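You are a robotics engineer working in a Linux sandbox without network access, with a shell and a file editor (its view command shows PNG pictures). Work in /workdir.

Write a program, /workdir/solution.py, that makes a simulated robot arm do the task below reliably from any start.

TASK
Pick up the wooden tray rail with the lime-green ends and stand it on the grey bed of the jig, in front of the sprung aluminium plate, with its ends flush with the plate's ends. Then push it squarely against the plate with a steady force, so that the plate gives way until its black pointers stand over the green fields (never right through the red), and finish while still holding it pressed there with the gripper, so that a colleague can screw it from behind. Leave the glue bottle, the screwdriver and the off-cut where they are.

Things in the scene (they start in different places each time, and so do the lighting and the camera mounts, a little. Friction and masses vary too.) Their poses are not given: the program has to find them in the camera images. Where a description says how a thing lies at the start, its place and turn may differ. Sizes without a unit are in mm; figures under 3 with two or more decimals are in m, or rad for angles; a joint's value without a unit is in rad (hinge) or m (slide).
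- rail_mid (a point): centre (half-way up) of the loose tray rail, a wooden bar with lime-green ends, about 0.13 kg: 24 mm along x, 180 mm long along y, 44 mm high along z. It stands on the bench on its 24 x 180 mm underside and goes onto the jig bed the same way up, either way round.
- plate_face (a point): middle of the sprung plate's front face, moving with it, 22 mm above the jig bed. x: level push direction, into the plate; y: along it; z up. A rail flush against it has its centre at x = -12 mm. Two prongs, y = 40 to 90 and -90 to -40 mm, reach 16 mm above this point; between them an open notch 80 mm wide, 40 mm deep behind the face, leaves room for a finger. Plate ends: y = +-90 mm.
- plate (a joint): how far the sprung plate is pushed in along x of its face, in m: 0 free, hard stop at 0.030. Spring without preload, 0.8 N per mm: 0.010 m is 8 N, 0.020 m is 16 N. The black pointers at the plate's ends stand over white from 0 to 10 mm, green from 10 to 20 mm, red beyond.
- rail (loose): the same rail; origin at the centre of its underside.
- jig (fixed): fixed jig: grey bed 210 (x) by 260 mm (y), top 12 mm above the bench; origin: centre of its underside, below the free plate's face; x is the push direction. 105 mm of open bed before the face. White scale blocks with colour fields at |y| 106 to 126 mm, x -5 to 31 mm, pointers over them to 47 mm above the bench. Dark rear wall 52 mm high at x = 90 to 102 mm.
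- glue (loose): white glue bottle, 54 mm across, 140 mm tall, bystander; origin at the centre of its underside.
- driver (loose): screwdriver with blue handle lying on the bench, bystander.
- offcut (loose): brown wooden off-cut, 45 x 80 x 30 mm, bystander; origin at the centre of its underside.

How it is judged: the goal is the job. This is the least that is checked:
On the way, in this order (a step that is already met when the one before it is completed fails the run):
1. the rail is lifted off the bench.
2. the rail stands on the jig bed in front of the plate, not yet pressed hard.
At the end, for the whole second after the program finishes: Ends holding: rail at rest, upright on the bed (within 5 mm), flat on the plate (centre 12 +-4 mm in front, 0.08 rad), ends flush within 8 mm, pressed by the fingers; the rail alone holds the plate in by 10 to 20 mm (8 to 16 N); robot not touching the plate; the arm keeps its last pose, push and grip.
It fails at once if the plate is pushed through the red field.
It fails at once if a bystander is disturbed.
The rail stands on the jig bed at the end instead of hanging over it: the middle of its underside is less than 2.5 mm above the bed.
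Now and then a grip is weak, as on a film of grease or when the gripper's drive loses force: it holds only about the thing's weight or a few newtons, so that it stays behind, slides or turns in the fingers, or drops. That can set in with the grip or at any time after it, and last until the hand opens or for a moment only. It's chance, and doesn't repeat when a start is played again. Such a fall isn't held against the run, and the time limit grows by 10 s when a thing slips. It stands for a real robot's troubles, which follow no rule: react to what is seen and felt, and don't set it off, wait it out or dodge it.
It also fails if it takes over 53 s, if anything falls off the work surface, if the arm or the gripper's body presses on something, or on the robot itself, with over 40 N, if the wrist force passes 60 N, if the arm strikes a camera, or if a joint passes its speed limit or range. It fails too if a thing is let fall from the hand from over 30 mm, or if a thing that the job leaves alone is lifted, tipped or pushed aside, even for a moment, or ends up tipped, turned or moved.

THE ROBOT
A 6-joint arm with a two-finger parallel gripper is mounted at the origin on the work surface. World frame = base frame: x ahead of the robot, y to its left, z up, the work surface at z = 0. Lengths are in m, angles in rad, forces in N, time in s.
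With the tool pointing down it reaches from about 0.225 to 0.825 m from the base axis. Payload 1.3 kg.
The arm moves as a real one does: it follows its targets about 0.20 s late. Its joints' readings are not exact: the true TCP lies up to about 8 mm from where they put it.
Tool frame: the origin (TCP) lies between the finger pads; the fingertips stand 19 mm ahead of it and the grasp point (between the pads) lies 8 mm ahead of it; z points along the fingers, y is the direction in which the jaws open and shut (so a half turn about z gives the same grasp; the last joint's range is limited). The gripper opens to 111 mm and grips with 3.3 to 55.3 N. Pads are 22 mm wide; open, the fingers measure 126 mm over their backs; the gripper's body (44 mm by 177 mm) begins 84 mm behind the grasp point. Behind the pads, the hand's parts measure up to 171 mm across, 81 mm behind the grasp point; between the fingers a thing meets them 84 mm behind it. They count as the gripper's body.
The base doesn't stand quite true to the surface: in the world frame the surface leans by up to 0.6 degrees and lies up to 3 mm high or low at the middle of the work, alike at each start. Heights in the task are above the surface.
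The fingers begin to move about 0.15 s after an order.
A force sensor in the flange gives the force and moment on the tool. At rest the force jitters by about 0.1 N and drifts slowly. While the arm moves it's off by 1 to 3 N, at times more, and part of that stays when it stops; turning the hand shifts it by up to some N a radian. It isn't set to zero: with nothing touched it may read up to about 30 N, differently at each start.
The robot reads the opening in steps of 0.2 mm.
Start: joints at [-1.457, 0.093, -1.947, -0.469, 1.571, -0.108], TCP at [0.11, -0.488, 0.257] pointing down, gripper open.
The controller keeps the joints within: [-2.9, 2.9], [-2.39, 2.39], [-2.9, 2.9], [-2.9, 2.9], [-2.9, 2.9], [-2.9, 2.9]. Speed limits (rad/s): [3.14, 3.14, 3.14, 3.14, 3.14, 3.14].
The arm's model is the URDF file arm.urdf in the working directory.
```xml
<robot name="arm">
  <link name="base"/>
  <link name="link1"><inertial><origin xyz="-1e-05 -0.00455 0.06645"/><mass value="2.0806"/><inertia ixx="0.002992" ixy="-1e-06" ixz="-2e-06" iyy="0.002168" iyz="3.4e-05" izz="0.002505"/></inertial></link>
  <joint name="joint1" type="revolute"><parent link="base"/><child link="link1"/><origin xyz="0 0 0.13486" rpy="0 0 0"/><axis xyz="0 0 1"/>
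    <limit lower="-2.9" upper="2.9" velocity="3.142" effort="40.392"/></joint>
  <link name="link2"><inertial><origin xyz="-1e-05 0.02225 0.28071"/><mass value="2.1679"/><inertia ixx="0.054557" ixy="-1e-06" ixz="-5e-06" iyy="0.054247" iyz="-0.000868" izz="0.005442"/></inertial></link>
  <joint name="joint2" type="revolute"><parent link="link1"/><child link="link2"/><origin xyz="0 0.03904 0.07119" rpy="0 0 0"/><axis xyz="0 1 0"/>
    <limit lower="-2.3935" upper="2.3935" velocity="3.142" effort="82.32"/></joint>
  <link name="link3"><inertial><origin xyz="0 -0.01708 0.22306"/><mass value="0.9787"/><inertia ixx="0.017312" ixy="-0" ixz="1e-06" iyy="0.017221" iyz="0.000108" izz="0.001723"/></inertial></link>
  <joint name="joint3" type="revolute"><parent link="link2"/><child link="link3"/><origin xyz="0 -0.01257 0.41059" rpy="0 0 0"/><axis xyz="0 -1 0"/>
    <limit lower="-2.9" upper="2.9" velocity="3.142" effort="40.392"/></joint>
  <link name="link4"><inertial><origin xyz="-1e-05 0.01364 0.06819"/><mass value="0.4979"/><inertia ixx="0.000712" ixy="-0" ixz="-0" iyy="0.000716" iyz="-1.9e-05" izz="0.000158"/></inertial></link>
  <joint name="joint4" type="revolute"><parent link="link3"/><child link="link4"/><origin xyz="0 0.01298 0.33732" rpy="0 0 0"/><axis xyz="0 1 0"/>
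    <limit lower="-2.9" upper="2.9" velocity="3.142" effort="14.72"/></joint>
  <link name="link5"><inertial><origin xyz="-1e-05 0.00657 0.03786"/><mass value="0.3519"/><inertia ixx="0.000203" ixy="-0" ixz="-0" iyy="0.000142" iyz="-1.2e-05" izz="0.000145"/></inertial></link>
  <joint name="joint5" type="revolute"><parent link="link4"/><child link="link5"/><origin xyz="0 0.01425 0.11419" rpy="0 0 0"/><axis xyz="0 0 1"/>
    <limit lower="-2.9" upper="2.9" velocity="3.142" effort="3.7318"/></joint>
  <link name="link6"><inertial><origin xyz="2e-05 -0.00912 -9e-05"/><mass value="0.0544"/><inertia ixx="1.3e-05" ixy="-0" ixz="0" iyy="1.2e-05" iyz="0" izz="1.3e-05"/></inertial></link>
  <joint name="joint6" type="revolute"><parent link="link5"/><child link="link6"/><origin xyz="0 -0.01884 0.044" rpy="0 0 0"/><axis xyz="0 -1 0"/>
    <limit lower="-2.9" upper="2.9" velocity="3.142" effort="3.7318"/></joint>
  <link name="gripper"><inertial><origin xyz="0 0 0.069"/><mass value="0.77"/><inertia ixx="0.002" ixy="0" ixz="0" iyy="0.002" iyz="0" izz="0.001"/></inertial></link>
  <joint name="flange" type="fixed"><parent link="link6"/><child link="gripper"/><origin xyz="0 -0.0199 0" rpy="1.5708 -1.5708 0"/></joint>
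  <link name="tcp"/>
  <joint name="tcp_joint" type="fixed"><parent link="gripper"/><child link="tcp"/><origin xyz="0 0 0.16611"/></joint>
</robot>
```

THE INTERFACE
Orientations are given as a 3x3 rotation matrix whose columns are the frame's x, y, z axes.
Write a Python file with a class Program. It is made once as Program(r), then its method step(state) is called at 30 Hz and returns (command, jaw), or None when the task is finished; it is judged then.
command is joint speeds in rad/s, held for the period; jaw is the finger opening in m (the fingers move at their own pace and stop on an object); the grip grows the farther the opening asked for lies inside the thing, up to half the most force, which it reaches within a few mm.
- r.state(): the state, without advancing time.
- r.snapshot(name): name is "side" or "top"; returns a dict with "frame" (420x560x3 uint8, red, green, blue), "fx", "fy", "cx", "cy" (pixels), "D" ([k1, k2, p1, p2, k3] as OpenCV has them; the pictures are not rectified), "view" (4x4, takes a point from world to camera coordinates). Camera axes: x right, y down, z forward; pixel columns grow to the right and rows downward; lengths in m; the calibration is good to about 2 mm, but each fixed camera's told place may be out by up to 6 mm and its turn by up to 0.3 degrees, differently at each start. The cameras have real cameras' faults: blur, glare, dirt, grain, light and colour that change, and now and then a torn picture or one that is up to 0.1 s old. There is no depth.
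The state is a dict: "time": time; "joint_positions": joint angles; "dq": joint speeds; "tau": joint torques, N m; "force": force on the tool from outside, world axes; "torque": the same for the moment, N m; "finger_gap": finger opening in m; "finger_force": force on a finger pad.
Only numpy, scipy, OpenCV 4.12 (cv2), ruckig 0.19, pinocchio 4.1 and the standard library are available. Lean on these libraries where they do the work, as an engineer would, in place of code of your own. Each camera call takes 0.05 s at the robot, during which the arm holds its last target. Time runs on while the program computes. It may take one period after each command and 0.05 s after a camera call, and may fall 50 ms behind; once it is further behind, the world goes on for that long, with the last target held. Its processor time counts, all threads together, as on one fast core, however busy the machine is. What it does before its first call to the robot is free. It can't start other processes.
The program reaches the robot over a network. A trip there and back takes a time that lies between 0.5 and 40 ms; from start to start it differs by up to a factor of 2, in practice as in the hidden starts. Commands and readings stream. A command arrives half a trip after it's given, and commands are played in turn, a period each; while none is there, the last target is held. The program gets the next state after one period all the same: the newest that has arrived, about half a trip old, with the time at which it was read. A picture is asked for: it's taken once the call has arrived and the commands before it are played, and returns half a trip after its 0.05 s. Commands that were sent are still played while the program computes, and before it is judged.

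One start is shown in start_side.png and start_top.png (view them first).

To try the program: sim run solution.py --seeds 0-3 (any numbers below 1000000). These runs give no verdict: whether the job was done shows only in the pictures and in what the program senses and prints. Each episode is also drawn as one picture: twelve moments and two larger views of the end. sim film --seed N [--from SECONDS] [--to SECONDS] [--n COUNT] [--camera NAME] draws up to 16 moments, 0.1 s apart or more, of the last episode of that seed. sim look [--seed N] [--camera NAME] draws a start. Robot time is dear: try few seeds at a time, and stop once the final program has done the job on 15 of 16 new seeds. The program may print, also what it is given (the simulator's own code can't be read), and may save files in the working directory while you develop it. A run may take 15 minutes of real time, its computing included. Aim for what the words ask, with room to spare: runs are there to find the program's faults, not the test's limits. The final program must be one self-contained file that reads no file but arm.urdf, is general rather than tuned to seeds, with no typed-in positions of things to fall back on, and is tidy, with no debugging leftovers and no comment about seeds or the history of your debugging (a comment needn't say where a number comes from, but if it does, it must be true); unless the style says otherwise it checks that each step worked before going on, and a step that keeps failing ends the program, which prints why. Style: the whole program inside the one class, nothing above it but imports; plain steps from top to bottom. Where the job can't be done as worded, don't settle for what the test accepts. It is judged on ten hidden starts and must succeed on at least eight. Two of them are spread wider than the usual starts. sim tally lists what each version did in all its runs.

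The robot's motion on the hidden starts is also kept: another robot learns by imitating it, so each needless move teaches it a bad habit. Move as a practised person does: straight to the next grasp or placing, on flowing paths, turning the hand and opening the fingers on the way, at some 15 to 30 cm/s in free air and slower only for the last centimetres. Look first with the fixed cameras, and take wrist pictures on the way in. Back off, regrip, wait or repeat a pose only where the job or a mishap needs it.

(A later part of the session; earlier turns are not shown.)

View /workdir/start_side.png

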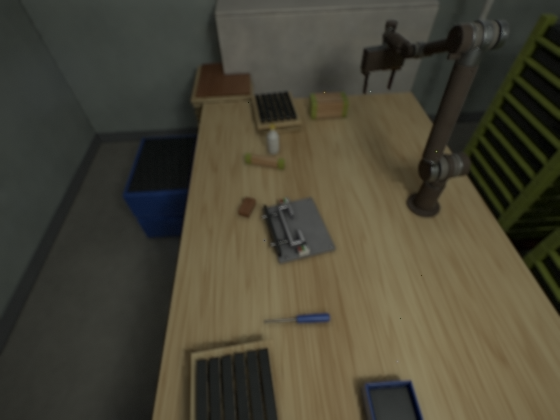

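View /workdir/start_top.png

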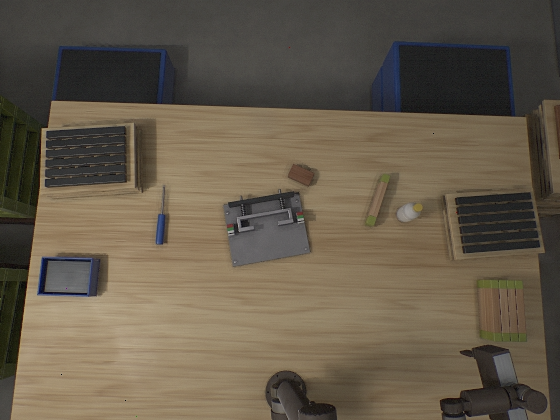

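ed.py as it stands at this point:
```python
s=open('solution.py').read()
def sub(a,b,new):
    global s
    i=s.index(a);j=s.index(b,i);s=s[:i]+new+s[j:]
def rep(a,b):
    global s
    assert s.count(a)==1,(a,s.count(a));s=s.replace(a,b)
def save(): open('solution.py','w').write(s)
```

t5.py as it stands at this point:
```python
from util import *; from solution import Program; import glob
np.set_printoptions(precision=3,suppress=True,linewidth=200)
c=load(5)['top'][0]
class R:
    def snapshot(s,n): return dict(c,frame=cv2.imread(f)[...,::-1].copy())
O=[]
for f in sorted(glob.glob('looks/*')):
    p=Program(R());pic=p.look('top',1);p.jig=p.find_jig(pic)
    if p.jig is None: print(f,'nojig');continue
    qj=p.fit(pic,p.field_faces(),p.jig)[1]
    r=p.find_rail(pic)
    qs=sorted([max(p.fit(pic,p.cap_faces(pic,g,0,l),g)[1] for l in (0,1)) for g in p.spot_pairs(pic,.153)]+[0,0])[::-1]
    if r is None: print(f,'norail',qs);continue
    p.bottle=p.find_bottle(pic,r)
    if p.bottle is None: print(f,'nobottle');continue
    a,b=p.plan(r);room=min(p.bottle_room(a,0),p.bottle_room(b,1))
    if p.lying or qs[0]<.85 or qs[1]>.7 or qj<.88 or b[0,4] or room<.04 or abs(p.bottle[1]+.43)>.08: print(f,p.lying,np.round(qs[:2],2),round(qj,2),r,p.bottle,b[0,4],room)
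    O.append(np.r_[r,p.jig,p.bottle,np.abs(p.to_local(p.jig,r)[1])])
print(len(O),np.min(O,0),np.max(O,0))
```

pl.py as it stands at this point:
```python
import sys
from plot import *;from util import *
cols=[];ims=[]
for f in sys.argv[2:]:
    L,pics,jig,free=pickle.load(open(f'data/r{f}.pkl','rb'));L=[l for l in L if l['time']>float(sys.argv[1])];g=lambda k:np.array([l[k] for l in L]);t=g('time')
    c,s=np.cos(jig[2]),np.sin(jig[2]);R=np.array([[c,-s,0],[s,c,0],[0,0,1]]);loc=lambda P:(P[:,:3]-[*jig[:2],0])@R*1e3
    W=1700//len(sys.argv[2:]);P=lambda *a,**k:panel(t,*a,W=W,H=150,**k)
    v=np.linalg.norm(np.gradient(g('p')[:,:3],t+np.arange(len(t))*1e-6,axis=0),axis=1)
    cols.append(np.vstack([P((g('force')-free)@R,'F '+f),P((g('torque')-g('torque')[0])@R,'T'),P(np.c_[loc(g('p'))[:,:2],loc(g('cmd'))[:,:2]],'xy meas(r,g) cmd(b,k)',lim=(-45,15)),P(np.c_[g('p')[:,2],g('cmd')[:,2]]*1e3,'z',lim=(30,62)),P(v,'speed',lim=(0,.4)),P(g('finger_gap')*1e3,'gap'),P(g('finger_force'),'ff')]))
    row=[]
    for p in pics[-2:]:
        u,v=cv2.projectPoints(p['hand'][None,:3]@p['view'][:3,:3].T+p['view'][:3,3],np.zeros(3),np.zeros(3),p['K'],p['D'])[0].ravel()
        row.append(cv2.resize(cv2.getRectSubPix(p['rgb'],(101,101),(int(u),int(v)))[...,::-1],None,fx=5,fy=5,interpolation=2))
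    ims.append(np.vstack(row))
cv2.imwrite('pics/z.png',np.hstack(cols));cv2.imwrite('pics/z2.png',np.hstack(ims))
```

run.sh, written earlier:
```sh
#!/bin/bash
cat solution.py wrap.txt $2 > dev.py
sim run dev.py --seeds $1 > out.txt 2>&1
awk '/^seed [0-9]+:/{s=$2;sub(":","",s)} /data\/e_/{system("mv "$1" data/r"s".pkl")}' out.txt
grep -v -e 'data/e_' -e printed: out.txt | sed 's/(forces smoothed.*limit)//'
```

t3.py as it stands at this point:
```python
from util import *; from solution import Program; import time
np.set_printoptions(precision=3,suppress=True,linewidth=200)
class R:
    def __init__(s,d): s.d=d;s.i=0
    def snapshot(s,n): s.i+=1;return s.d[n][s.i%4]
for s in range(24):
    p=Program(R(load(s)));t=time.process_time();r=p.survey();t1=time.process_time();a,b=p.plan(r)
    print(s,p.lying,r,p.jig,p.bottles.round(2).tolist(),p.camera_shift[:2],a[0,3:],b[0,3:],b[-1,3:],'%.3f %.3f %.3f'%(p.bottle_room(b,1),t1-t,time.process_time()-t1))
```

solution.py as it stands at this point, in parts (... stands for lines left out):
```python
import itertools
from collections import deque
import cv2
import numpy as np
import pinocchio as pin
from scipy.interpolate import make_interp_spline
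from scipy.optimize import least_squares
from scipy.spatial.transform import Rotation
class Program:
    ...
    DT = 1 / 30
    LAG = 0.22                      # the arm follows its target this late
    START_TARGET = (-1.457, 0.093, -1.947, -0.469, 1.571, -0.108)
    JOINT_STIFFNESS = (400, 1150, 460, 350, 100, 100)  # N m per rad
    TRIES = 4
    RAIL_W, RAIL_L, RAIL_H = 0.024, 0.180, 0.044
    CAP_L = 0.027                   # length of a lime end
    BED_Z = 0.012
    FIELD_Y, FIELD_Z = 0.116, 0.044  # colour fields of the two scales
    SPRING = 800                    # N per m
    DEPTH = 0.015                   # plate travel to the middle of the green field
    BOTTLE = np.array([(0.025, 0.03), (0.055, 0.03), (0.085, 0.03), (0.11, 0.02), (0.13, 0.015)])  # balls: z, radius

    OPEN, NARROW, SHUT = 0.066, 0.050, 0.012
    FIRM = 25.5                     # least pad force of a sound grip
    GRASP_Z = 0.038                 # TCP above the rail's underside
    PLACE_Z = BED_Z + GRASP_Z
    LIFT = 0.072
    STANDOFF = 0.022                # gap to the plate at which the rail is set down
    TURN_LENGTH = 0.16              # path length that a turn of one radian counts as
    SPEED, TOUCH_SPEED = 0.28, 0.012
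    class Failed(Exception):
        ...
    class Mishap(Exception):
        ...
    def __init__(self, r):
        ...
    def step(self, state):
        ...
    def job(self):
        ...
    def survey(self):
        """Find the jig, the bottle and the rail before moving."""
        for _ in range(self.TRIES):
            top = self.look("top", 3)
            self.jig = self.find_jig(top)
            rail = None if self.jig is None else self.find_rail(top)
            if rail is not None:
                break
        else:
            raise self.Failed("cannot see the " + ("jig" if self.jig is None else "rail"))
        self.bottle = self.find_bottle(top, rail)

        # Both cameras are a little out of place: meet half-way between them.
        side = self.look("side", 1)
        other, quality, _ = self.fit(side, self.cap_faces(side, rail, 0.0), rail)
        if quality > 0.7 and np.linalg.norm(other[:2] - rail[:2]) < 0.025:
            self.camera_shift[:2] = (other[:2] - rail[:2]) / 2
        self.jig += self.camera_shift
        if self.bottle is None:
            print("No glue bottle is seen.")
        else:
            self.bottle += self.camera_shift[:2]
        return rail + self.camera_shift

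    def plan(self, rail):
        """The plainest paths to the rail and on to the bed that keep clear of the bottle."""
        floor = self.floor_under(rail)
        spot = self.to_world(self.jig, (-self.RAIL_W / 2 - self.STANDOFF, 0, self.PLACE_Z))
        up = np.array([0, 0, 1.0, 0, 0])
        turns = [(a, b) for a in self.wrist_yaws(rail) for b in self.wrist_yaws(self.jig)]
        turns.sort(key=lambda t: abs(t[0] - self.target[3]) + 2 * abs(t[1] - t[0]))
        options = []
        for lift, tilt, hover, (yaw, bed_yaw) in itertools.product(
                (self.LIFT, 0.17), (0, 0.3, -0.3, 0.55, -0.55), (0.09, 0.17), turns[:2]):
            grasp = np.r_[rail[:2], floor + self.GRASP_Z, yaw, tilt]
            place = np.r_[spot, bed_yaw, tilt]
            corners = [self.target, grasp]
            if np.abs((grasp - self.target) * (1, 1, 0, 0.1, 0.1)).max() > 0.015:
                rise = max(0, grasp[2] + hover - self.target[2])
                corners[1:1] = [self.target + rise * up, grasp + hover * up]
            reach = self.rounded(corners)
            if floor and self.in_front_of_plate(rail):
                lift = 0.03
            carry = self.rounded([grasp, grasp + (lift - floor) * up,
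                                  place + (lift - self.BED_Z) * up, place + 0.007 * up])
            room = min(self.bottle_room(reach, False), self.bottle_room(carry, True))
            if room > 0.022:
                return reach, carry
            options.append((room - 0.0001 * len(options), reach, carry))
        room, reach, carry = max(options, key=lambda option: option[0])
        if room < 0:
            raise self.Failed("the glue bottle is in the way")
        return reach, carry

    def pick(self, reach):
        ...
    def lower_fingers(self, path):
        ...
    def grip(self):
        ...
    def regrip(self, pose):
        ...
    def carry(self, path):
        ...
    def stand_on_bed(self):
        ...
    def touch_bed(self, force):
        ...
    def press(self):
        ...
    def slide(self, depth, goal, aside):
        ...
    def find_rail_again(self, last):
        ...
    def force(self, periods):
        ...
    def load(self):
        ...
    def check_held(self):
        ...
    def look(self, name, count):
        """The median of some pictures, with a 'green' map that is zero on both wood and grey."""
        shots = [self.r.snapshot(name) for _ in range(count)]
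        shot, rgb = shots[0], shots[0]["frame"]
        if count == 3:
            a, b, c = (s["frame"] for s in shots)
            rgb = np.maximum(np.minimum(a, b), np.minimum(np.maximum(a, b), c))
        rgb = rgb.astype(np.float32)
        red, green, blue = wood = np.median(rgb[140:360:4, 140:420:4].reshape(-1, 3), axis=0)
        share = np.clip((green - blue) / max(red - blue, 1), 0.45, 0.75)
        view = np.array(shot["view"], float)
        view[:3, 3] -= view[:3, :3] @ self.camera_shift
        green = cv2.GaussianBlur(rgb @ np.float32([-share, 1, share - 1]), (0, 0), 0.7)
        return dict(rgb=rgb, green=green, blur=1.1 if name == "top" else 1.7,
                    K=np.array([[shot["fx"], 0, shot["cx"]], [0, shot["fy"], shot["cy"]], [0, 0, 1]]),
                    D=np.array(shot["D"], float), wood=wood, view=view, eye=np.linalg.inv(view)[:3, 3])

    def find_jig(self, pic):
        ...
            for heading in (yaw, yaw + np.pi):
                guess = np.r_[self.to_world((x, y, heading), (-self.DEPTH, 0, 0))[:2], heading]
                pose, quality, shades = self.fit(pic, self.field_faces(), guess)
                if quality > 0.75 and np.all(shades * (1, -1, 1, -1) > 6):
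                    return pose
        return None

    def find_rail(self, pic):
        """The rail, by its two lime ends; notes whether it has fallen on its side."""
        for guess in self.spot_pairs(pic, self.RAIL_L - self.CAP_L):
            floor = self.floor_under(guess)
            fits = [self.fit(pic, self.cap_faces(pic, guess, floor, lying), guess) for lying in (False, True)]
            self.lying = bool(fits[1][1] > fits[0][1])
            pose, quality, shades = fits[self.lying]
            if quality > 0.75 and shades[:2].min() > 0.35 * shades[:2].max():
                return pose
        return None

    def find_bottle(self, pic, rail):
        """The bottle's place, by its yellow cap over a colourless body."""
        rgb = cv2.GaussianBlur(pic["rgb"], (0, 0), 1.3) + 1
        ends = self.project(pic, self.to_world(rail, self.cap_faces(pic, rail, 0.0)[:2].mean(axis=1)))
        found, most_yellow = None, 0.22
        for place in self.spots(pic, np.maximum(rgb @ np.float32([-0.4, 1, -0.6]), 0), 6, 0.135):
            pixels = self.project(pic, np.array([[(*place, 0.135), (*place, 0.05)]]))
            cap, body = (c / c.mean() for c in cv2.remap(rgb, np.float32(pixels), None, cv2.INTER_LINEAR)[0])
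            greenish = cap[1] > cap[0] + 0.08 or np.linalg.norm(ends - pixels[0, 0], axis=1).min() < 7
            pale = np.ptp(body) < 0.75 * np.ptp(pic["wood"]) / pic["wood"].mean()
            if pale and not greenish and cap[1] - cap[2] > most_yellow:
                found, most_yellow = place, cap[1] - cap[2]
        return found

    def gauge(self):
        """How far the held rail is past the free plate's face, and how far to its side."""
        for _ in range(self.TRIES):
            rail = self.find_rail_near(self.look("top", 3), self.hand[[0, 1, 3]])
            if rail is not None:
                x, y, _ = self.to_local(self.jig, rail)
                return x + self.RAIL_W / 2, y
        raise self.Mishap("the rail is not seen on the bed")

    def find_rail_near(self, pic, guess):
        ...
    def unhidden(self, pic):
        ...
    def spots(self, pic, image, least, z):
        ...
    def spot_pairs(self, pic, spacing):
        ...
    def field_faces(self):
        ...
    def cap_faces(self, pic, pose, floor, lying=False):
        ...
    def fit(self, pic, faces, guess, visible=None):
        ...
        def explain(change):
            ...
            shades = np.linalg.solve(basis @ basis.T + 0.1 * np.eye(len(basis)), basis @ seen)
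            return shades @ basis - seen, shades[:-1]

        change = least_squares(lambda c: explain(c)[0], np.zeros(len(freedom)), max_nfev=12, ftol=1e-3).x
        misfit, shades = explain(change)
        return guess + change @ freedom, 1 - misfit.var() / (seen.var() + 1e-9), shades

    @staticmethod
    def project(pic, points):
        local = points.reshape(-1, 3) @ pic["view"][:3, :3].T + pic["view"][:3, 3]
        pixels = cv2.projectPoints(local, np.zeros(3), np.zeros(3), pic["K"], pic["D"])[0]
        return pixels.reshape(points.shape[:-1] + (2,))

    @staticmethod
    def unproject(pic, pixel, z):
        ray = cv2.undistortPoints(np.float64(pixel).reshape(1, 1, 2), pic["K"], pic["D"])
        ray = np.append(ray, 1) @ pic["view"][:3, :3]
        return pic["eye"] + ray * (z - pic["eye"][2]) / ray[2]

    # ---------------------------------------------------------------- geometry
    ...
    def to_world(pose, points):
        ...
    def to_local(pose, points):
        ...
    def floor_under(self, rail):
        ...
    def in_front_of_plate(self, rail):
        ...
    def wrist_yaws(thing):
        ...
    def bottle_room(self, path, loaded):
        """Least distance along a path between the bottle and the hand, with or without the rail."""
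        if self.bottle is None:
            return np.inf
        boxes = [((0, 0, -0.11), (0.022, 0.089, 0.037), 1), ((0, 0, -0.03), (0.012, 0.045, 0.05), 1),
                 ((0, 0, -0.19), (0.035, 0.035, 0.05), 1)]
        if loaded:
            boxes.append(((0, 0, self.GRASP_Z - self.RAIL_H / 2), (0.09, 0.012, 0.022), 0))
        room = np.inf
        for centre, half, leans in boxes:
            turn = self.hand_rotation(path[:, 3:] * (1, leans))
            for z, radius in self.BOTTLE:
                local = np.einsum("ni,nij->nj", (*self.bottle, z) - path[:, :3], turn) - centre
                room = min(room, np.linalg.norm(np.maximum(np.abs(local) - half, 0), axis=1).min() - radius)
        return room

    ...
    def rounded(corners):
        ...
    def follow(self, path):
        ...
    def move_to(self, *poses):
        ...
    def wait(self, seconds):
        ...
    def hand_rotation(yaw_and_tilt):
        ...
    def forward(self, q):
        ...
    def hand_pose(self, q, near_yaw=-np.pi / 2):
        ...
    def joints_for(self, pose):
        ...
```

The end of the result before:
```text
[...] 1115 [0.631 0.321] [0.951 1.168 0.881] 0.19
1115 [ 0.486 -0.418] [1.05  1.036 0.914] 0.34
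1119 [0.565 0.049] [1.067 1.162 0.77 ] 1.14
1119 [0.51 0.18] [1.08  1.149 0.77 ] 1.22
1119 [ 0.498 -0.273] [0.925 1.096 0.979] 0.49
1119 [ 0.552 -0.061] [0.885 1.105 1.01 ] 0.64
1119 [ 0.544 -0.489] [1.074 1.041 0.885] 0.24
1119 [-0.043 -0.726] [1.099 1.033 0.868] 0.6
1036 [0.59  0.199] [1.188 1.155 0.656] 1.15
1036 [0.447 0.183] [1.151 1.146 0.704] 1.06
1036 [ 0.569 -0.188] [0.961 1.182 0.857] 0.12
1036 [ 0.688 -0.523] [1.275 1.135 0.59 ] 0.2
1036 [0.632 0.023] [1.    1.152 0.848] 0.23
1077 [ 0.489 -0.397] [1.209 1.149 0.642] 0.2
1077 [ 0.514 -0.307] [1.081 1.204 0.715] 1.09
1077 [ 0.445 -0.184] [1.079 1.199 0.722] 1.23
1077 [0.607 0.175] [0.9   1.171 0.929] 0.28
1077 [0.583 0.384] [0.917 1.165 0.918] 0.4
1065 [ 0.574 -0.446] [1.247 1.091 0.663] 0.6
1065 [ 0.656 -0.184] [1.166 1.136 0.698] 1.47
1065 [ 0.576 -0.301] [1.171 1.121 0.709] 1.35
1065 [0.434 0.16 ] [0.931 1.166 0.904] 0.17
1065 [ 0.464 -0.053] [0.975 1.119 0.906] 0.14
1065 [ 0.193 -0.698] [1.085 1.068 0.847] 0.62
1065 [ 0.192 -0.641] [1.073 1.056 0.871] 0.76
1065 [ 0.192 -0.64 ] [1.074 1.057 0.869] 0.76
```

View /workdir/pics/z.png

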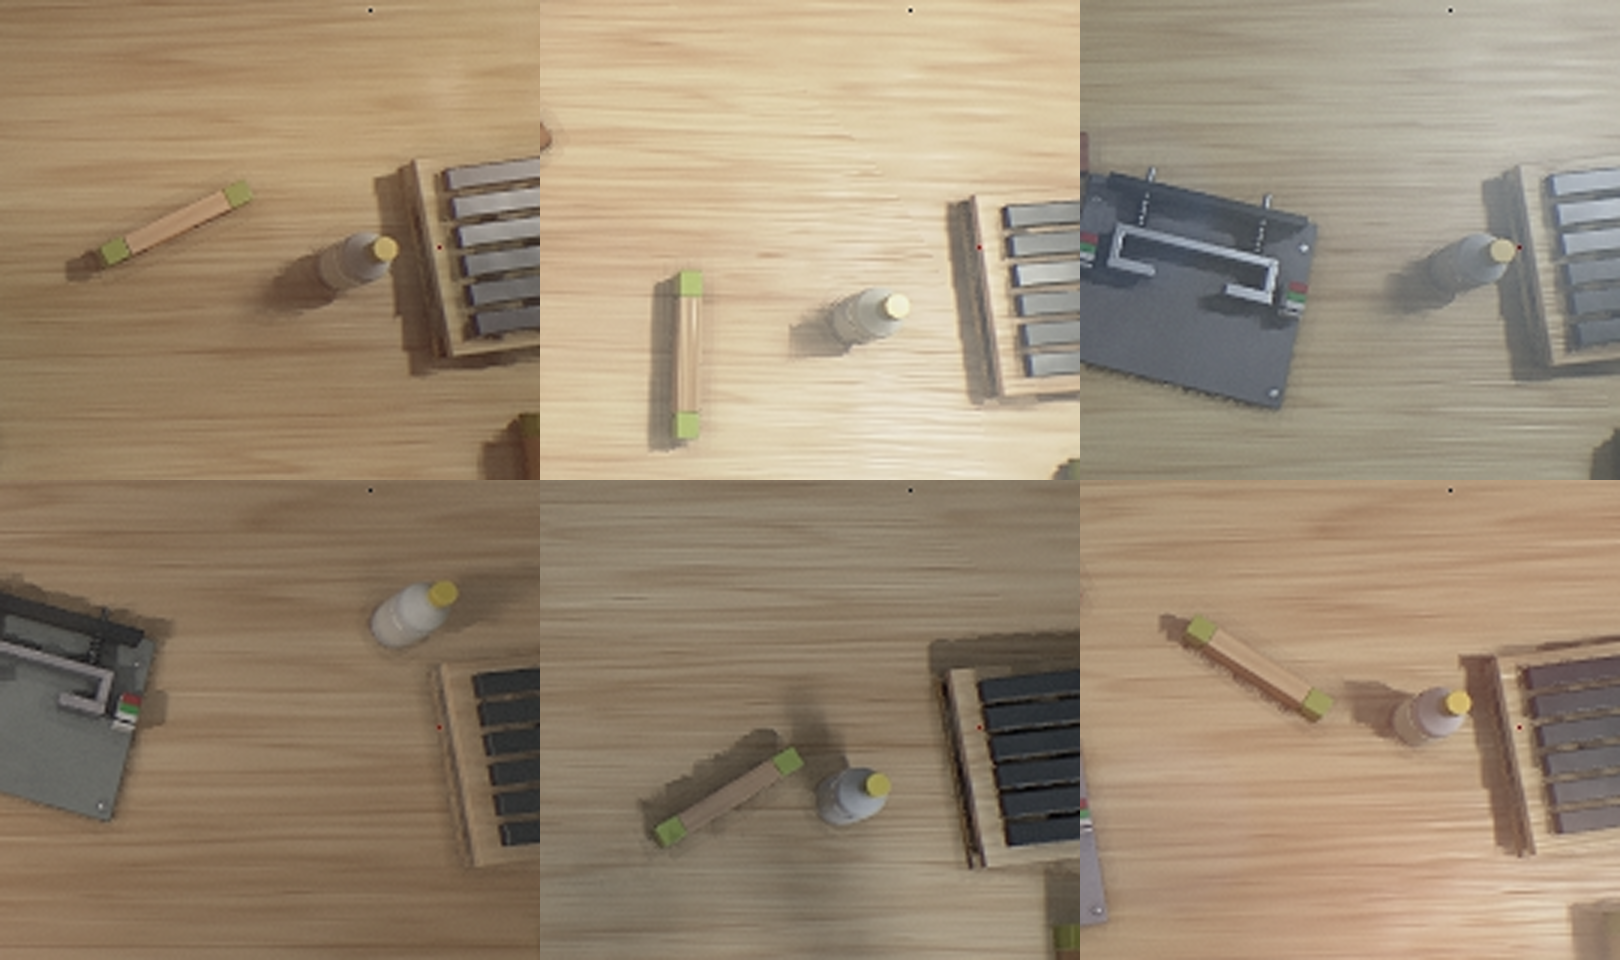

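```bash
cd /workdir; python3 - <<'E'
from ed import *
sub("    def find_rail(self","    def gauge",'''    def find_rail(self, pic):
        """The rail, by two lime ends with even wood between them; notes whether it lies on its side."""
        found, best = None, 0.72
        for guess in self.spot_pairs(pic, self.RAIL_L - self.CAP_L):
            for lying in (False, True):
                faces = self.cap_faces(pic, guess, self.floor_under(guess), lying)
                pose, quality, shades = self.fit(pic, faces, guess)
                ends = self.to_world(pose, faces[:2].mean(axis=1))
                wood = self.colours(pic, np.linspace(*ends, 22)[3:-3])
                score = quality - (wood.std(axis=0) / wood.mean(axis=0)).max()
                if score > best and shades[:2].min() > 0.35 * shades[:2].max():
                    found, best, self.lying = pose, score, lying
        return found

    def find_bottle(self, pic, rail):
        """The bottle's place, by a cap that is yellower than the body under it."""
        ends = self.project(pic, self.to_world(rail, self.cap_faces(pic, rail, 0.0)[:2].mean(axis=1)))
        yellow = cv2.GaussianBlur(pic["rgb"] @ np.float32([-0.4, 1, -0.6]), (0, 0), 1.3)
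        found, best = None, 0.05
        for place in self.spots(pic, np.maximum(yellow, 0), 6, 0.135):
            points = np.array([(*place, 0.135), (*place, 0.05)])
            cap, body = (colour / colour.mean() for colour in self.colours(pic, points))
            on_rail = np.linalg.norm(ends - self.project(pic, points[0]), axis=1).min() < 7
            score = (cap - body) @ (0, 1, -1)
            if score > best and cap[1] < cap[0] + 0.08 and not on_rail:
                found, best = place, score
        return found

''')
rep('''    @staticmethod
    def project''','''    def colours(self, pic, points):
        return np.array([cv2.getRectSubPix(pic["rgb"], (3, 3), tuple(pixel)).mean(axis=(0, 1)) + 1
                         for pixel in self.project(pic, points)])

    @staticmethod
    def project''')
rep("blue = wood = np","blue = np");rep("wood=wood, ","")
save()
E
python3 t5.py; python3 - <<'E'
exec(open('t5.py').read().split('O=[]')[0])
S=[]
for f in sorted(glob.glob('looks/*'))+['start_top.png']:
    p=Program(R());pic=p.look('top',1);p.jig=p.find_jig(pic);o=[]
    for g in p.spot_pairs(pic,.153):
        sc=[]
        for l in(0,1):
            fa=p.cap_faces(pic,g,0,l);x,q,sh=p.fit(pic,fa,g);w=p.colours(pic,np.linspace(*p.to_world(x,fa[:2].mean(1)),22)[3:-3]);sc.append(q-(w.std(0)/w.mean(0)).max())
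        o.append(sc)
    o.sort(key=lambda a:-max(a));S.append((o[0][0],o[0][0]-o[0][1],max(o[1]) if len(o)>1 else 0))
S=np.sort(S,0);print(S[:5,:2].T,S[-5:,2])
r=p.find_rail(pic);p.bottle=p.find_bottle(pic,r);a,b=p.plan(r);print(r,p.bottle,b[0],p.bottle_room(a,0),p.bottle_room(b,1),a[:,2].round(2)[::6])
E
sed -i 's/p.bottles.round(2).tolist()/p.bottle/' t3.py; python3 t3.py | cut -c1-100
```

```text
looks/1009.png False [0.95 0.  ] 0.99 [0.626 0.135 0.51 ] [ 0.621 -0.342] 0.0 0.08605185387093205
looks/1011.png False [0.92 0.86] 0.98 [ 0.527 -0.266  0.258] [-0.043 -0.667] 0.0 0.2064951044867402
looks/1016.png False [0.97 0.72] 0.96 [ 0.625  0.171 -1.39 ] [ 0.55  -0.462] 0.0 0.14586220444520392
looks/1021.png False [0.97 0.81] 0.99 [ 0.435 -0.234 -0.441] [ 0.456 -0.4  ] 0.0 0.06283081329308028
looks/1031.png False [0.98 0.76] 0.98 [ 0.57  -0.09  -1.309] [ 0.5   -0.484] 0.0 0.2057041435629241
looks/1036.png False [0.98 0.  ] 0.93 [ 0.532  0.201 -1.464] [ 0.688 -0.523] 0.0 0.34699351456625804
looks/1065.png False [0.95 0.87] 0.94 [ 0.636 -0.264 -0.601] [ 0.574 -0.446] 0.0 0.07355474935067771
looks/1077.png False [0.98 0.  ] 0.92 [ 0.49  -0.267  0.512] [ 0.489 -0.397] 0.0 0.027410314399873466
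looks/1094.png False [0.96 0.26] 0.96 [0.572 0.108 0.667] [0.487 0.419] 0.0 0.2058337964933551
looks/1102.png False [0.92 0.79] 0.96 [ 0.476 -0.193 -0.553] [ 0.505 -0.453] 0.0 0.156758007213162
looks/1103.png False [0.93 0.  ] 0.94 [ 0.525  0.19  -1.336] [0.319 0.726] 0.0 0.45392523862765144
looks/1111.png False [0.94 0.31] 0.95 [ 0.649 -0.213  0.759] [0.398 0.718] 0.0 0.4364073210760384
looks/1115.png nobottle
looks/1117.png False [0.95 0.43] 0.94 [ 0.484 -0.167 -0.721] [0.307 0.73 ] 0.0 0.5558962972725241
looks/1119.png False [0.98 0.  ] 0.95 [0.552 0.119 0.399] [-0.043 -0.726] 0.0 0.25098171499588257
looks/1121.png False [0.96 0.82] 0.97 [ 0.532 -0.279  1.086] [ 0.576 -0.42 ] 0.0 0.0579830916407955
looks/1123.png False [0.98 0.  ] 0.94 [ 0.62  -0.168 -0.363] [-0.037 -0.695] 0.0 0.2235668815341899
looks/1147.png False [0.96 0.85] 0.96 [ 0.556 -0.255  0.394] [-0.048 -0.54 ] 0.0 0.146078093061274
159 [ 0.377 -0.316 -1.545  0.371 -0.302 -0.341 -0.048 -0.726  0.14 ] [0.668 0.31  1.519 0.668 0.309 0.291 0.688 0.73  0.552]
[[0.848 0.867 0.873 0.883 0.884]
 [0.171 0.172 0.191 0.2   0.204]] [0.647 0.662 0.667 0.731 0.787]
[ 0.611 -0.292  1.202] [ 0.564 -0.388] [ 0.611 -0.292  0.038 -1.94  -0.55 ] 0.012814630767815756 0.012814630767815756 [0.26 0.23 0.2  0.17 0.14 0.13 0.1  0.08 0.04]
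0 False [0.519 0.317 0.354] [ 0.576 -0.15  -0.295] [ 0.571 -0.442] [-0.004 -0.001] [-2.92 -0.  ] [-2
1 False [ 0.572 -0.138 -1.468] [0.422 0.289 0.268] [ 0.474 -0.432] [ 0.002 -0.006] [-2.92 -0.  ] [-1
2 False [0.639 0.184 0.621] [ 0.414 -0.277 -0.245] [ 0.562 -0.406] [0.    0.002] [-2.92 -0.  ] [-2.5
3 False [ 0.508 -0.201  1.315] [0.376 0.217 0.05 ] [ 0.528 -0.432] [-0.001 -0.001] [-2.92 -0.  ] [-1
4 False [ 0.526  0.168 -0.655] [ 0.516 -0.24  -0.257] [ 0.507 -0.438] [0.003 0.   ] [-2.92 -0.  ] [-
5 False [ 0.48  -0.065 -1.202] [ 0.371  0.218 -0.132] [ 0.556 -0.41 ] [ 0.002 -0.002] [-2.92 -0.  ] 
6 False [ 0.569  0.086 -1.204] [ 0.437 -0.199 -0.072] [ 0.493 -0.43 ] [0.002 0.002] [-2.92 -0.  ] [-
7 False [ 0.523 -0.057  1.381] [ 0.508  0.191 -0.162] [ 0.566 -0.449] [0.001 0.   ] [-2.92 -0.  ] [-
8 False [0.524 0.138 0.547] [ 0.493 -0.132  0.17 ] [ 0.549 -0.42 ] [-0.002 -0.003] [-2.92 -0.  ] [-2
9 False [ 0.653 -0.129  0.963] [0.644 0.104 0.164] [ 0.55 -0.43] [-0.003  0.005] [-2.92 -0.  ] [-2.1
10 False [0.478 0.108 0.995] [ 0.515 -0.144 -0.215] [ 0.545 -0.394] [-0.001  0.003] [-2.92 -0.  ] [-
11 False [0.489 0.286 0.387] [ 0.58  -0.209 -0.281] [ 0.634 -0.455] [ 0.006 -0.002] [-2.92 -0.  ] [-
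12 False [ 0.538 -0.063 -0.865] [ 0.444  0.233 -0.196] [ 0.586 -0.456] [ 0.001 -0.003] [-2.92 -0.  ]
13 False [ 0.437 -0.134 -0.825] [ 0.38   0.255 -0.143] [ 0.539 -0.442] [-0.004 -0.003] [-2.92 -0.  ]
14 False [ 0.435 -0.264 -0.772] [0.45  0.066 0.219] [ 0.563 -0.392] [ 0.003 -0.003] [-2.92 -0.  ] [-
15 False [0.592 0.127 0.283] [ 0.576 -0.258 -0.274] [ 0.54  -0.442] [-0.001 -0.   ] [-2.92 -0.  ] [-
16 False [ 0.499 -0.121 -0.017] [ 0.576  0.164 -0.095] [ 0.597 -0.444] [ 0.005 -0.002] [-2.92 -0.  ]
17 False [ 0.47   0.098 -0.88 ] [ 0.631 -0.228 -0.08 ] [ 0.503 -0.469] [ 0.003 -0.006] [-2.92 -0.  ]
18 False [ 0.425 -0.187  0.292] [ 0.586  0.196 -0.252] [ 0.479 -0.466] [0.001 0.003] [-2.92 -0.  ] [
19 False [ 0.51  -0.043 -0.574] [ 0.43   0.263 -0.26 ] [ 0.586 -0.426] [ 0.001 -0.005] [-2.92 -0.  ]
20 False [ 0.456 -0.082  1.284] [0.43  0.119 0.015] [ 0.515 -0.44 ] [0.003 0.   ] [-2.92 -0.  ] [-1.
21 False [0.525 0.266 0.304] [ 0.526 -0.242 -0.25 ] [ 0.523 -0.433] [-0.005 -0.003] [-2.92 -0.  ] [-
22 False [ 0.487 -0.109  0.7  ] [0.588 0.214 0.089] [ 0.53 -0.47] [-0.001  0.   ] [-2.92 -0.  ] [-2.
23 False [0.415 0.267 1.477] [ 0.564 -0.11  -0.237] [ 0.503 -0.444] [-0.002 -0.001] [-2.92 -0.  ] [-
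```

```bash
cd /workdir; python3 - <<'E'
from ed import *
sub("    def find_bottle(","    def gauge",'''    def find_bottles(self, pic, rail):
        """The places of all that may be the bottle: a cap that is yellower than the body under it."""
        ends = self.project(pic, self.to_world(rail, self.cap_faces(pic, rail, 0.0)[:2].mean(axis=1)))
        yellow = cv2.GaussianBlur(pic["rgb"] @ np.float32([-0.4, 1, -0.6]), (0, 0), 1.3)
        places = []
        for place in self.spots(pic, np.maximum(yellow, 0), 6, 0.135):
            points = np.array([(*place, 0.135), (*place, 0.05)])
            cap, body = (colour / colour.mean() for colour in self.colours(pic, points))
            on_rail = np.linalg.norm(ends - self.project(pic, points[0]), axis=1).min() < 7
            green_cap, blue_body = cap[1] > cap[0] + 0.08, body[2] > body[0] + 0.15
            if (cap - body) @ (0, 1, -1) > 0.03 and not (on_rail or green_cap or blue_body):
                places.append(place)
        return np.reshape(places, (-1, 2))

''')
rep("None, 0.72","None, 0.75")
rep("self.bottle = self.find_bottle(","self.bottles = self.find_bottles(")
sub("        if self.bottle is None:\n            print","        return rail +","        self.bottles += self.camera_shift[:2]\n")
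rep("        if self.bottle is None:\n            return np.inf\n","")
rep('''            for z, radius in self.BOTTLE:
                local = np.einsum("ni,nij->nj", (*self.bottle, z) -''','''            for (x, y), (z, radius) in itertools.product(self.bottles, self.BOTTLE):
                local = np.einsum("ni,nij->nj", (x, y, z) -''')
rep("(0, 0.3, -0.3, 0.55, -0.55)","(0, 0.3, -0.3, 0.5, -0.5, 0.7, -0.7)")
rep("room - 0.0001 * len(options)","room - 0.00005 * len(options)")
save()
E
sed -i "s/'bottle',s.bottle,/'bottle',s.bottles.round(2).tolist(),/" wrap.txt
python3 - <<'E'
exec(open('t5.py').read().split('O=[]')[0])
for f in sorted(glob.glob('looks/*'))+['start_top.png']:
    p=Program(R());pic=p.look('top',1);p.jig=p.find_jig(pic);r=p.find_rail(pic);B=p.bottles=p.find_bottles(pic,r)
    a,b=p.plan(r);m=B[(B[:,0]>.3)&(abs(B[:,1])<.55)]
    if len(m)!=1 or b[0,4] or p.lying: print(f,m.round(2).tolist(),b[0,4],b[:,2].max(),p.bottle_room(a,0),p.bottle_room(b,1))
E
cat > tilt.txt <<'E'

Base2=Program
class Program(Base2):
    def survey(s):
        r=super().survey();k=(r[0]*12345.6)%1
        c=[s.to_world(r,(x,.02 if k>.5 else -.02,0))[:2] for x in(-.108,.108)]
        s.bottles=np.vstack([s.bottles,max(c,key=lambda p:np.linalg.norm(p-s.jig[:2]))]);return r
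E
./run.sh 20-23 tilt.txt; grep drawn out.txt
```

```text
looks/1026.png [[0.46, -0.47], [0.45, -0.53], [0.75, 0.47], [0.68, 0.54]] 0.0 0.11 0.17834985152641356 0.23597840167201942
looks/1027.png [[0.5, -0.43], [0.35, 0.53], [0.5, -0.51]] 0.0 0.11 0.23592163682798048 0.21125360506036536
looks/1030.png [[0.52, -0.43], [0.48, -0.52], [0.64, -0.01]] 0.0 0.20800000000000002 0.029602190922679926 0.029602190922679926
looks/1070.png [[0.53, -0.41], [0.48, 0.37]] 0.0 0.11 0.19140344446717444 0.04725923412105969
looks/1094.png [[0.69, -0.48], [0.33, 0.53], [0.37, 0.52], [0.43, 0.43], [0.36, 0.35], [0.74, -0.27], [0.77, -0.44], [0.55, 0.51], [0.74, -0.15], [0.41, 0.33], [0.69, 0.04], [0.76, -0.01], [0.87, 0.05]] 0.0 0.11 0.07910694253035387 0.022731537300615508
looks/1102.png [[0.5, -0.45], [0.66, 0.51], [0.66, 0.51], [0.74, 0.13], [0.74, 0.16], [0.65, -0.45], [0.89, -0.09]] 0.0 0.11 0.09546610061060999 0.023180276278030484
seed 20: ran (10.82 s, 0.05 s of it while the program computed)
  peaks : {'wrist_N': 16.94, 'joint_speed': 0.56}
    t0.0 plan rail [ 0.456 -0.082  1.283] jig [0.43  0.119 0.015] bottle [[0.52, -0.44], [0.03, -0.48], [-0.04, -0.44], [0.41, -0.18]] tilt -0.7 room 0.028
    t6.8 gauge -22.5 -4.2 q0.98 | cam-kin -1.6 -4.1 z 51.5 | load 1.8 4.9
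    t9.3 gauge 15.1 3.0 q0.95 | cam-kin -1.4 -4.5 z 52.2 | load 15.5 7.0
    Holding: plate in by 15.1 mm, ends off by 3.0 mm, 15.5 N.
seed 21: ran (12.65 s)
  peaks : {'wrist_N': 13.97, 'joint_speed': 0.33}
    t0.0 plan rail [0.525 0.266 0.304] jig [ 0.526 -0.242 -0.25 ] bottle [[0.52, -0.43], [-0.03, -0.57], [0.63, 0.28]] tilt 0.7 room 0.028
    t8.7 gauge -23.9 -1.4 q0.95 | cam-kin -3.6 -1.3 z 48.6 | load 1.7 5.3
    t11.2 gauge 14.2 -0.1 q0.95 | cam-kin -4.3 -1.2 z 48.9 | load 14.9 5.7
    Holding: plate in by 14.2 mm, ends off by -0.1 mm, 14.8 N.
seed 22: ran (11.88 s, 0.06 s of it while the program computed)
  peaks : {'wrist_N': 16.42, 'joint_speed': 0.36}
    t0.0 plan rail [ 0.486 -0.109  0.7  ] jig [0.588 0.213 0.089] bottle [[0.53, -0.47], [-0.03, -0.56], [-0.03, -0.7], [-0.03, -0.7], [0.39, -0.16]] tilt 0.7 room 0.028
    t7.8 gauge -24.5 -4.6 q0.99 | cam-kin -4.5 -5.3 z 53.2 | load 1.1 5.1
    t10.4 gauge 15.4 2.1 q0.98 | cam-kin -3.9 -5.5 z 53.8 | load 14.7 6.7
    Holding: plate in by 15.4 mm, ends off by 2.1 mm, 14.6 N.
seed 23: ran (13.82 s)
  peaks : {'wrist_N': 14.55, 'joint_speed': 0.67}
    t0.0 plan rail [0.415 0.267 1.478] jig [ 0.564 -0.11  -0.238] bottle [[0.5, -0.44], [-0.04, -0.7], [0.45, 0.37]] tilt 0.7 room 0.028
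    The grip gave way: renewing it.
    t9.8 gauge -24.1 -1.5 q0.99 | cam-kin -4.2 -1.9 z 48.0 | load 2.5 5.3
    t12.3 gauge 14.8 -0.8 q0.99 | cam-kin -4.4 -2.6 z 48.2 | load 14.6 5.6
    Holding: plate in by 14.8 mm, ends off by -0.8 mm, 14.5 N.
    weak 5.0-5.5 20.97017928957939
4 run
seed 20 drawn, picture: /workdir/pics/film_52_20.png
seed 21 drawn, picture: /workdir/pics/film_52_21.png
seed 22 drawn, picture: /workdir/pics/film_52_22.png
seed 23 drawn, picture: /workdir/pics/film_52_23.png
Traceback (most recent call last):
  File "<stdin>", line 4, in <module>
  File "/workdir/solution.py", line 146, in plan
    raise self.Failed("the glue bottle is in the way")
solution.Program.Failed: the glue bottle is in the way
```

```bash
cd /workdir; python3 - <<'E'
from ed import *
rep('''        places = []
        for place in self.spots(pic, np.maximum(yellow, 0), 6, 0.135):''','''        grain = 1.5 * np.median(np.abs(yellow - cv2.blur(yellow, (15, 15)))[self.BENCH_PIXELS])
        places = []
        for place in self.spots(pic, np.maximum(yellow, 0), max(6, 5.5 * grain), 0.135):''')
rep("rgb[140:360:4, 140:420:4]","rgb[self.BENCH_PIXELS]")
rep("    OPEN, NARROW","    BENCH_PIXELS = np.s_[140:360:4, 140:420:4]  # the middle of a picture, mostly bare bench\n\n    OPEN, NARROW")
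save()
E
cat > t6.py <<'E'
exec(open('t5.py').read().split('O=[]')[0])
for f in sorted(glob.glob('looks/*'))+['start_top.png']:
    p=Program(R());pic=p.look('top',1);p.jig=p.find_jig(pic);r=p.find_rail(pic);B=p.bottles=p.find_bottles(pic,r)
    a,b=p.plan(r);m=B[(B[:,0]>.3)&(abs(B[:,1])<.55)]
    if len(m)!=1 or b[0,4] or p.lying: print(f,m.round(2).tolist(),b[0,4],b[:,2].max(),p.bottle_room(a,0),p.bottle_room(b,1))
# kinematic sweep over wider layouts
rng=np.random.default_rng(0);worst=[]
for i in range(150):
    p=Program(None);p.bottles=np.zeros((0,2));sg=rng.choice([-1,1])
    p.jig=np.r_[rng.uniform(.32,.72),sg*rng.uniform(.05,.36),rng.uniform(-.6,.6)];r=np.r_[rng.uniform(.32,.72),-sg*rng.uniform(.1,.38),rng.uniform(-1.57,1.57)]
    Q=[p.q];e=0
    for path in p.plan(r):
        for _ in p.follow(path): p.q=p.joints_for(p.target);Q.append(p.q);e=max(e,np.abs(p.hand_pose(p.q,p.target[3])-p.target).max())
    Q=np.array(Q);worst.append((e,np.abs(np.diff(Q,axis=0)).max()*30,np.abs(Q[:,5]).max(),np.abs(Q[:,2]).max()))
print(np.sort(worst,0)[-3:])
E
python3 t6.py
```

View /workdir/pics/film_52_23.png

```text
looks/1027.png [[0.5, -0.43], [0.35, 0.53]] 0.0 0.11 0.23592163682798048 0.21125360506036536
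looks/1030.png [[0.52, -0.43], [0.48, -0.52]] 0.0 0.11 0.23980450146209972 0.20829001978989303
looks/1070.png [[0.53, -0.41], [0.48, 0.37]] 0.0 0.11 0.19140344446717444 0.04725923412105969
looks/1094.png [[0.69, -0.48], [0.33, 0.53]] 0.0 0.11 0.16996323032143196 0.1242178015361827
looks/1121.png [[0.58, -0.42], [0.33, 0.53]] 0.0 0.11 0.0579830916407955 0.0579830916407955
start_top.png [[0.56, -0.39]] -0.7 0.11 0.018819748969885468 0.018819748969885468
[[0.    1.503 2.458 2.728]
 [0.    1.546 2.508 2.734]
 [0.    1.648 2.53  2.757]]
```

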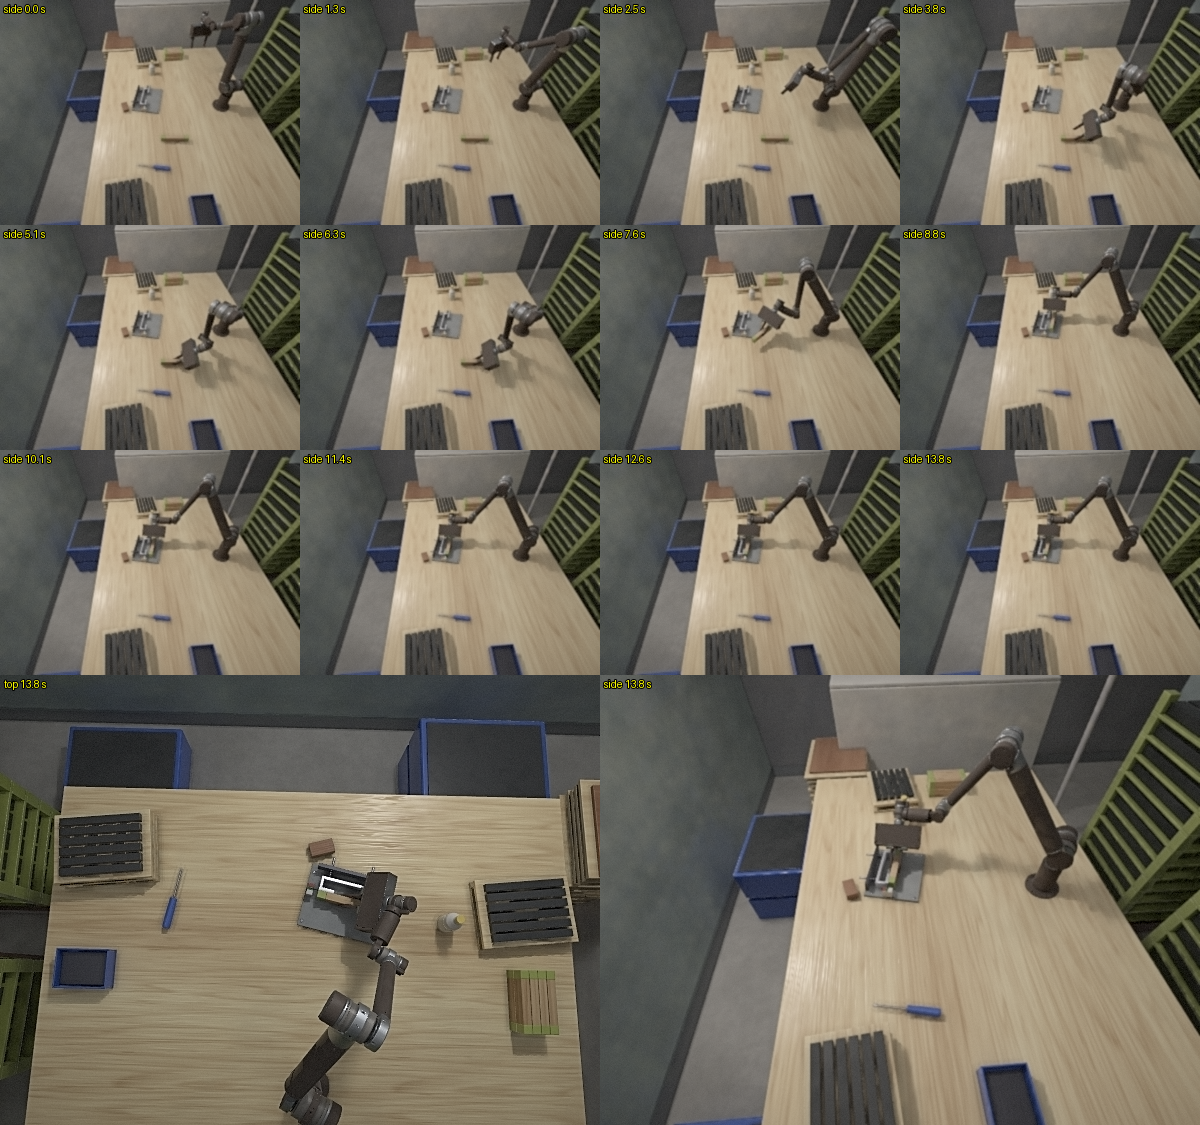

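```bash
cd /workdir; cat > falter.txt <<'E'

Base2=Program
class Program(Base2):
    t0=None
    def step(s,st):
        o=super().step(st)
        if s.t0 is None and np.linalg.norm(s.thrust)>6: s.t0=st['time']
        if o and s.t0 and s.t0<st['time']<s.t0+.2: return o[0],.0236
        return o
E
./run.sh 24-25 falter.txt; ./run.sh 15 drop.txt; ./run.sh 26-29 drop.txt; grep drawn out.txt; python3 pl.py 5 24 25 15
```

View /workdir/pics/z.png

```text
seed 24: ran (12.72 s)
  peaks : {'wrist_N': 16.85, 'joint_speed': 0.23}
    t0.0 plan rail [ 0.557 -0.123  0.146] jig [0.516 0.168 0.007] bottle [[0.61, -0.39], [-0.01, -0.75]] tilt 0.0 room 0.153
    t6.6 gauge -26.1 -4.7 q0.99 | cam-kin -5.0 -4.8 z 51.5 | load 2.4 5.4
    The grip gave way: renewing it.
    t10.0 gauge 18.0 1.4 q1.00 | cam-kin -5.6 -4.6 z 51.7 | load 14.1 5.1
    t11.2 gauge 16.4 1.3 q0.99 | cam-kin -5.7 -4.7 z 51.7 | load 8.5 11.3
    Holding: plate in by 16.4 mm, ends off by 1.3 mm, 8.3 N.
    weak 9.4-10.0 2.8852101042866707
seed 25: ran (12.9 s)
  peaks : {'wrist_N': 15.94, 'joint_speed': 0.25}
    t0.0 plan rail [0.506 0.185 0.831] jig [ 0.442 -0.222 -0.078] bottle [[0.48, -0.46]] tilt 0.0 room 0.133
    t8.1 gauge -26.5 -2.8 q0.98 | cam-kin -6.1 -2.6 z 48.3 | load 1.1 6.9
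    The grip gave way: renewing it.
    t11.4 gauge 16.4 -0.1 q0.98 | cam-kin -7.0 -2.8 z 48.5 | load 12.8 3.8
    Holding: plate in by 16.4 mm, ends off by -0.1 mm, 12.5 N.
    weak 10.8-11.3 2.6116828992962837
2 run
seed 15: ran (7.34 s)
  peaks : {'wrist_N': 3.28, 'joint_speed': 0.26}
    t0.0 plan rail [0.592 0.127 0.283] jig [ 0.576 -0.258 -0.274] bottle [[0.54, -0.44]] tilt 0.0 room 0.074
    forced drop at 5.0 (carry from 4.5)
    Trying again: the rail slipped out of the fingers.
    Stopped: the rail has fallen on its side.
1 run
seed 26: ran (8.47 s)
  peaks : {'wrist_N': 3.09, 'joint_speed': 0.27}
    t0.0 plan rail [0.462 0.226 1.242] jig [ 0.543 -0.246  0.123] bottle [[0.49, -0.47]] tilt 0.0 room 0.100
    forced drop at 6.1 (carry from 4.6)
    Trying again: the rail slipped out of the fingers.
    Stopped: the rail has fallen on its side.
seed 27: ran (11.29 s)
  peaks : {'wrist_N': 23.54, 'joint_speed': 0.32}
    t0.0 plan rail [ 0.443 -0.092 -0.418] jig [ 0.438  0.173 -0.104] bottle [[0.61, -0.45]] tilt 0.0 room 0.279
    forced drop at 4.6 (carry from 3.6)
    The grip gave way: renewing it.
    Trying again: the fingers came down on something.
    Stopped: the rail has fallen on its side.
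    weak 6.4-6.8 4.68689553294098
seed 28: ran (15.08 s)
  peaks : {'wrist_N': 15.86, 'joint_speed': 0.33}
    t0.0 plan rail [ 0.539  0.165 -0.791] jig [ 0.661 -0.035 -0.277] bottle [[0.6, -0.42]] tilt 0.0 room 0.271
    forced drop at 6.1 (carry from 4.7)
    The grip gave way: renewing it.
    t7.7 gauge -27.0 5.0 q0.99 | cam-kin -5.7 4.8 z 50.8 | load 0.8 1.6
    The grip gave way: renewing it.
    t11.7 gauge 18.1 -0.2 q0.98 | cam-kin -5.1 7.2 z 48.6 | load 14.0 0.8
    t13.6 gauge 16.7 -0.7 q0.99 | cam-kin -5.0 6.8 z 48.5 | load 12.5 3.1
    Holding: plate in by 16.7 mm, ends off by -0.7 mm, 12.4 N.
    weak 8.0-11.7 7.67760057002306
seed 29: ran (7.91 s)
  peaks : {'wrist_N': 3.08, 'joint_speed': 0.23}
    t0.0 plan rail [0.601 0.179 0.563] jig [ 0.419 -0.228 -0.138] bottle [[0.51, -0.46], [-0.03, -0.56], [-0.03, -0.69]] tilt 0.0 room 0.140
    forced drop at 5.6 (carry from 4.6)
    Trying again: the rail slipped out of the fingers.
    Stopped: the rail has fallen on its side.
4 run
seed 26 drawn, picture: /workdir/pics/film_59_26.png
seed 27 drawn, picture: /workdir/pics/film_59_27.png
seed 28 drawn, picture: /workdir/pics/film_59_28.png
seed 29 drawn, picture: /workdir/pics/film_59_29.png
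```

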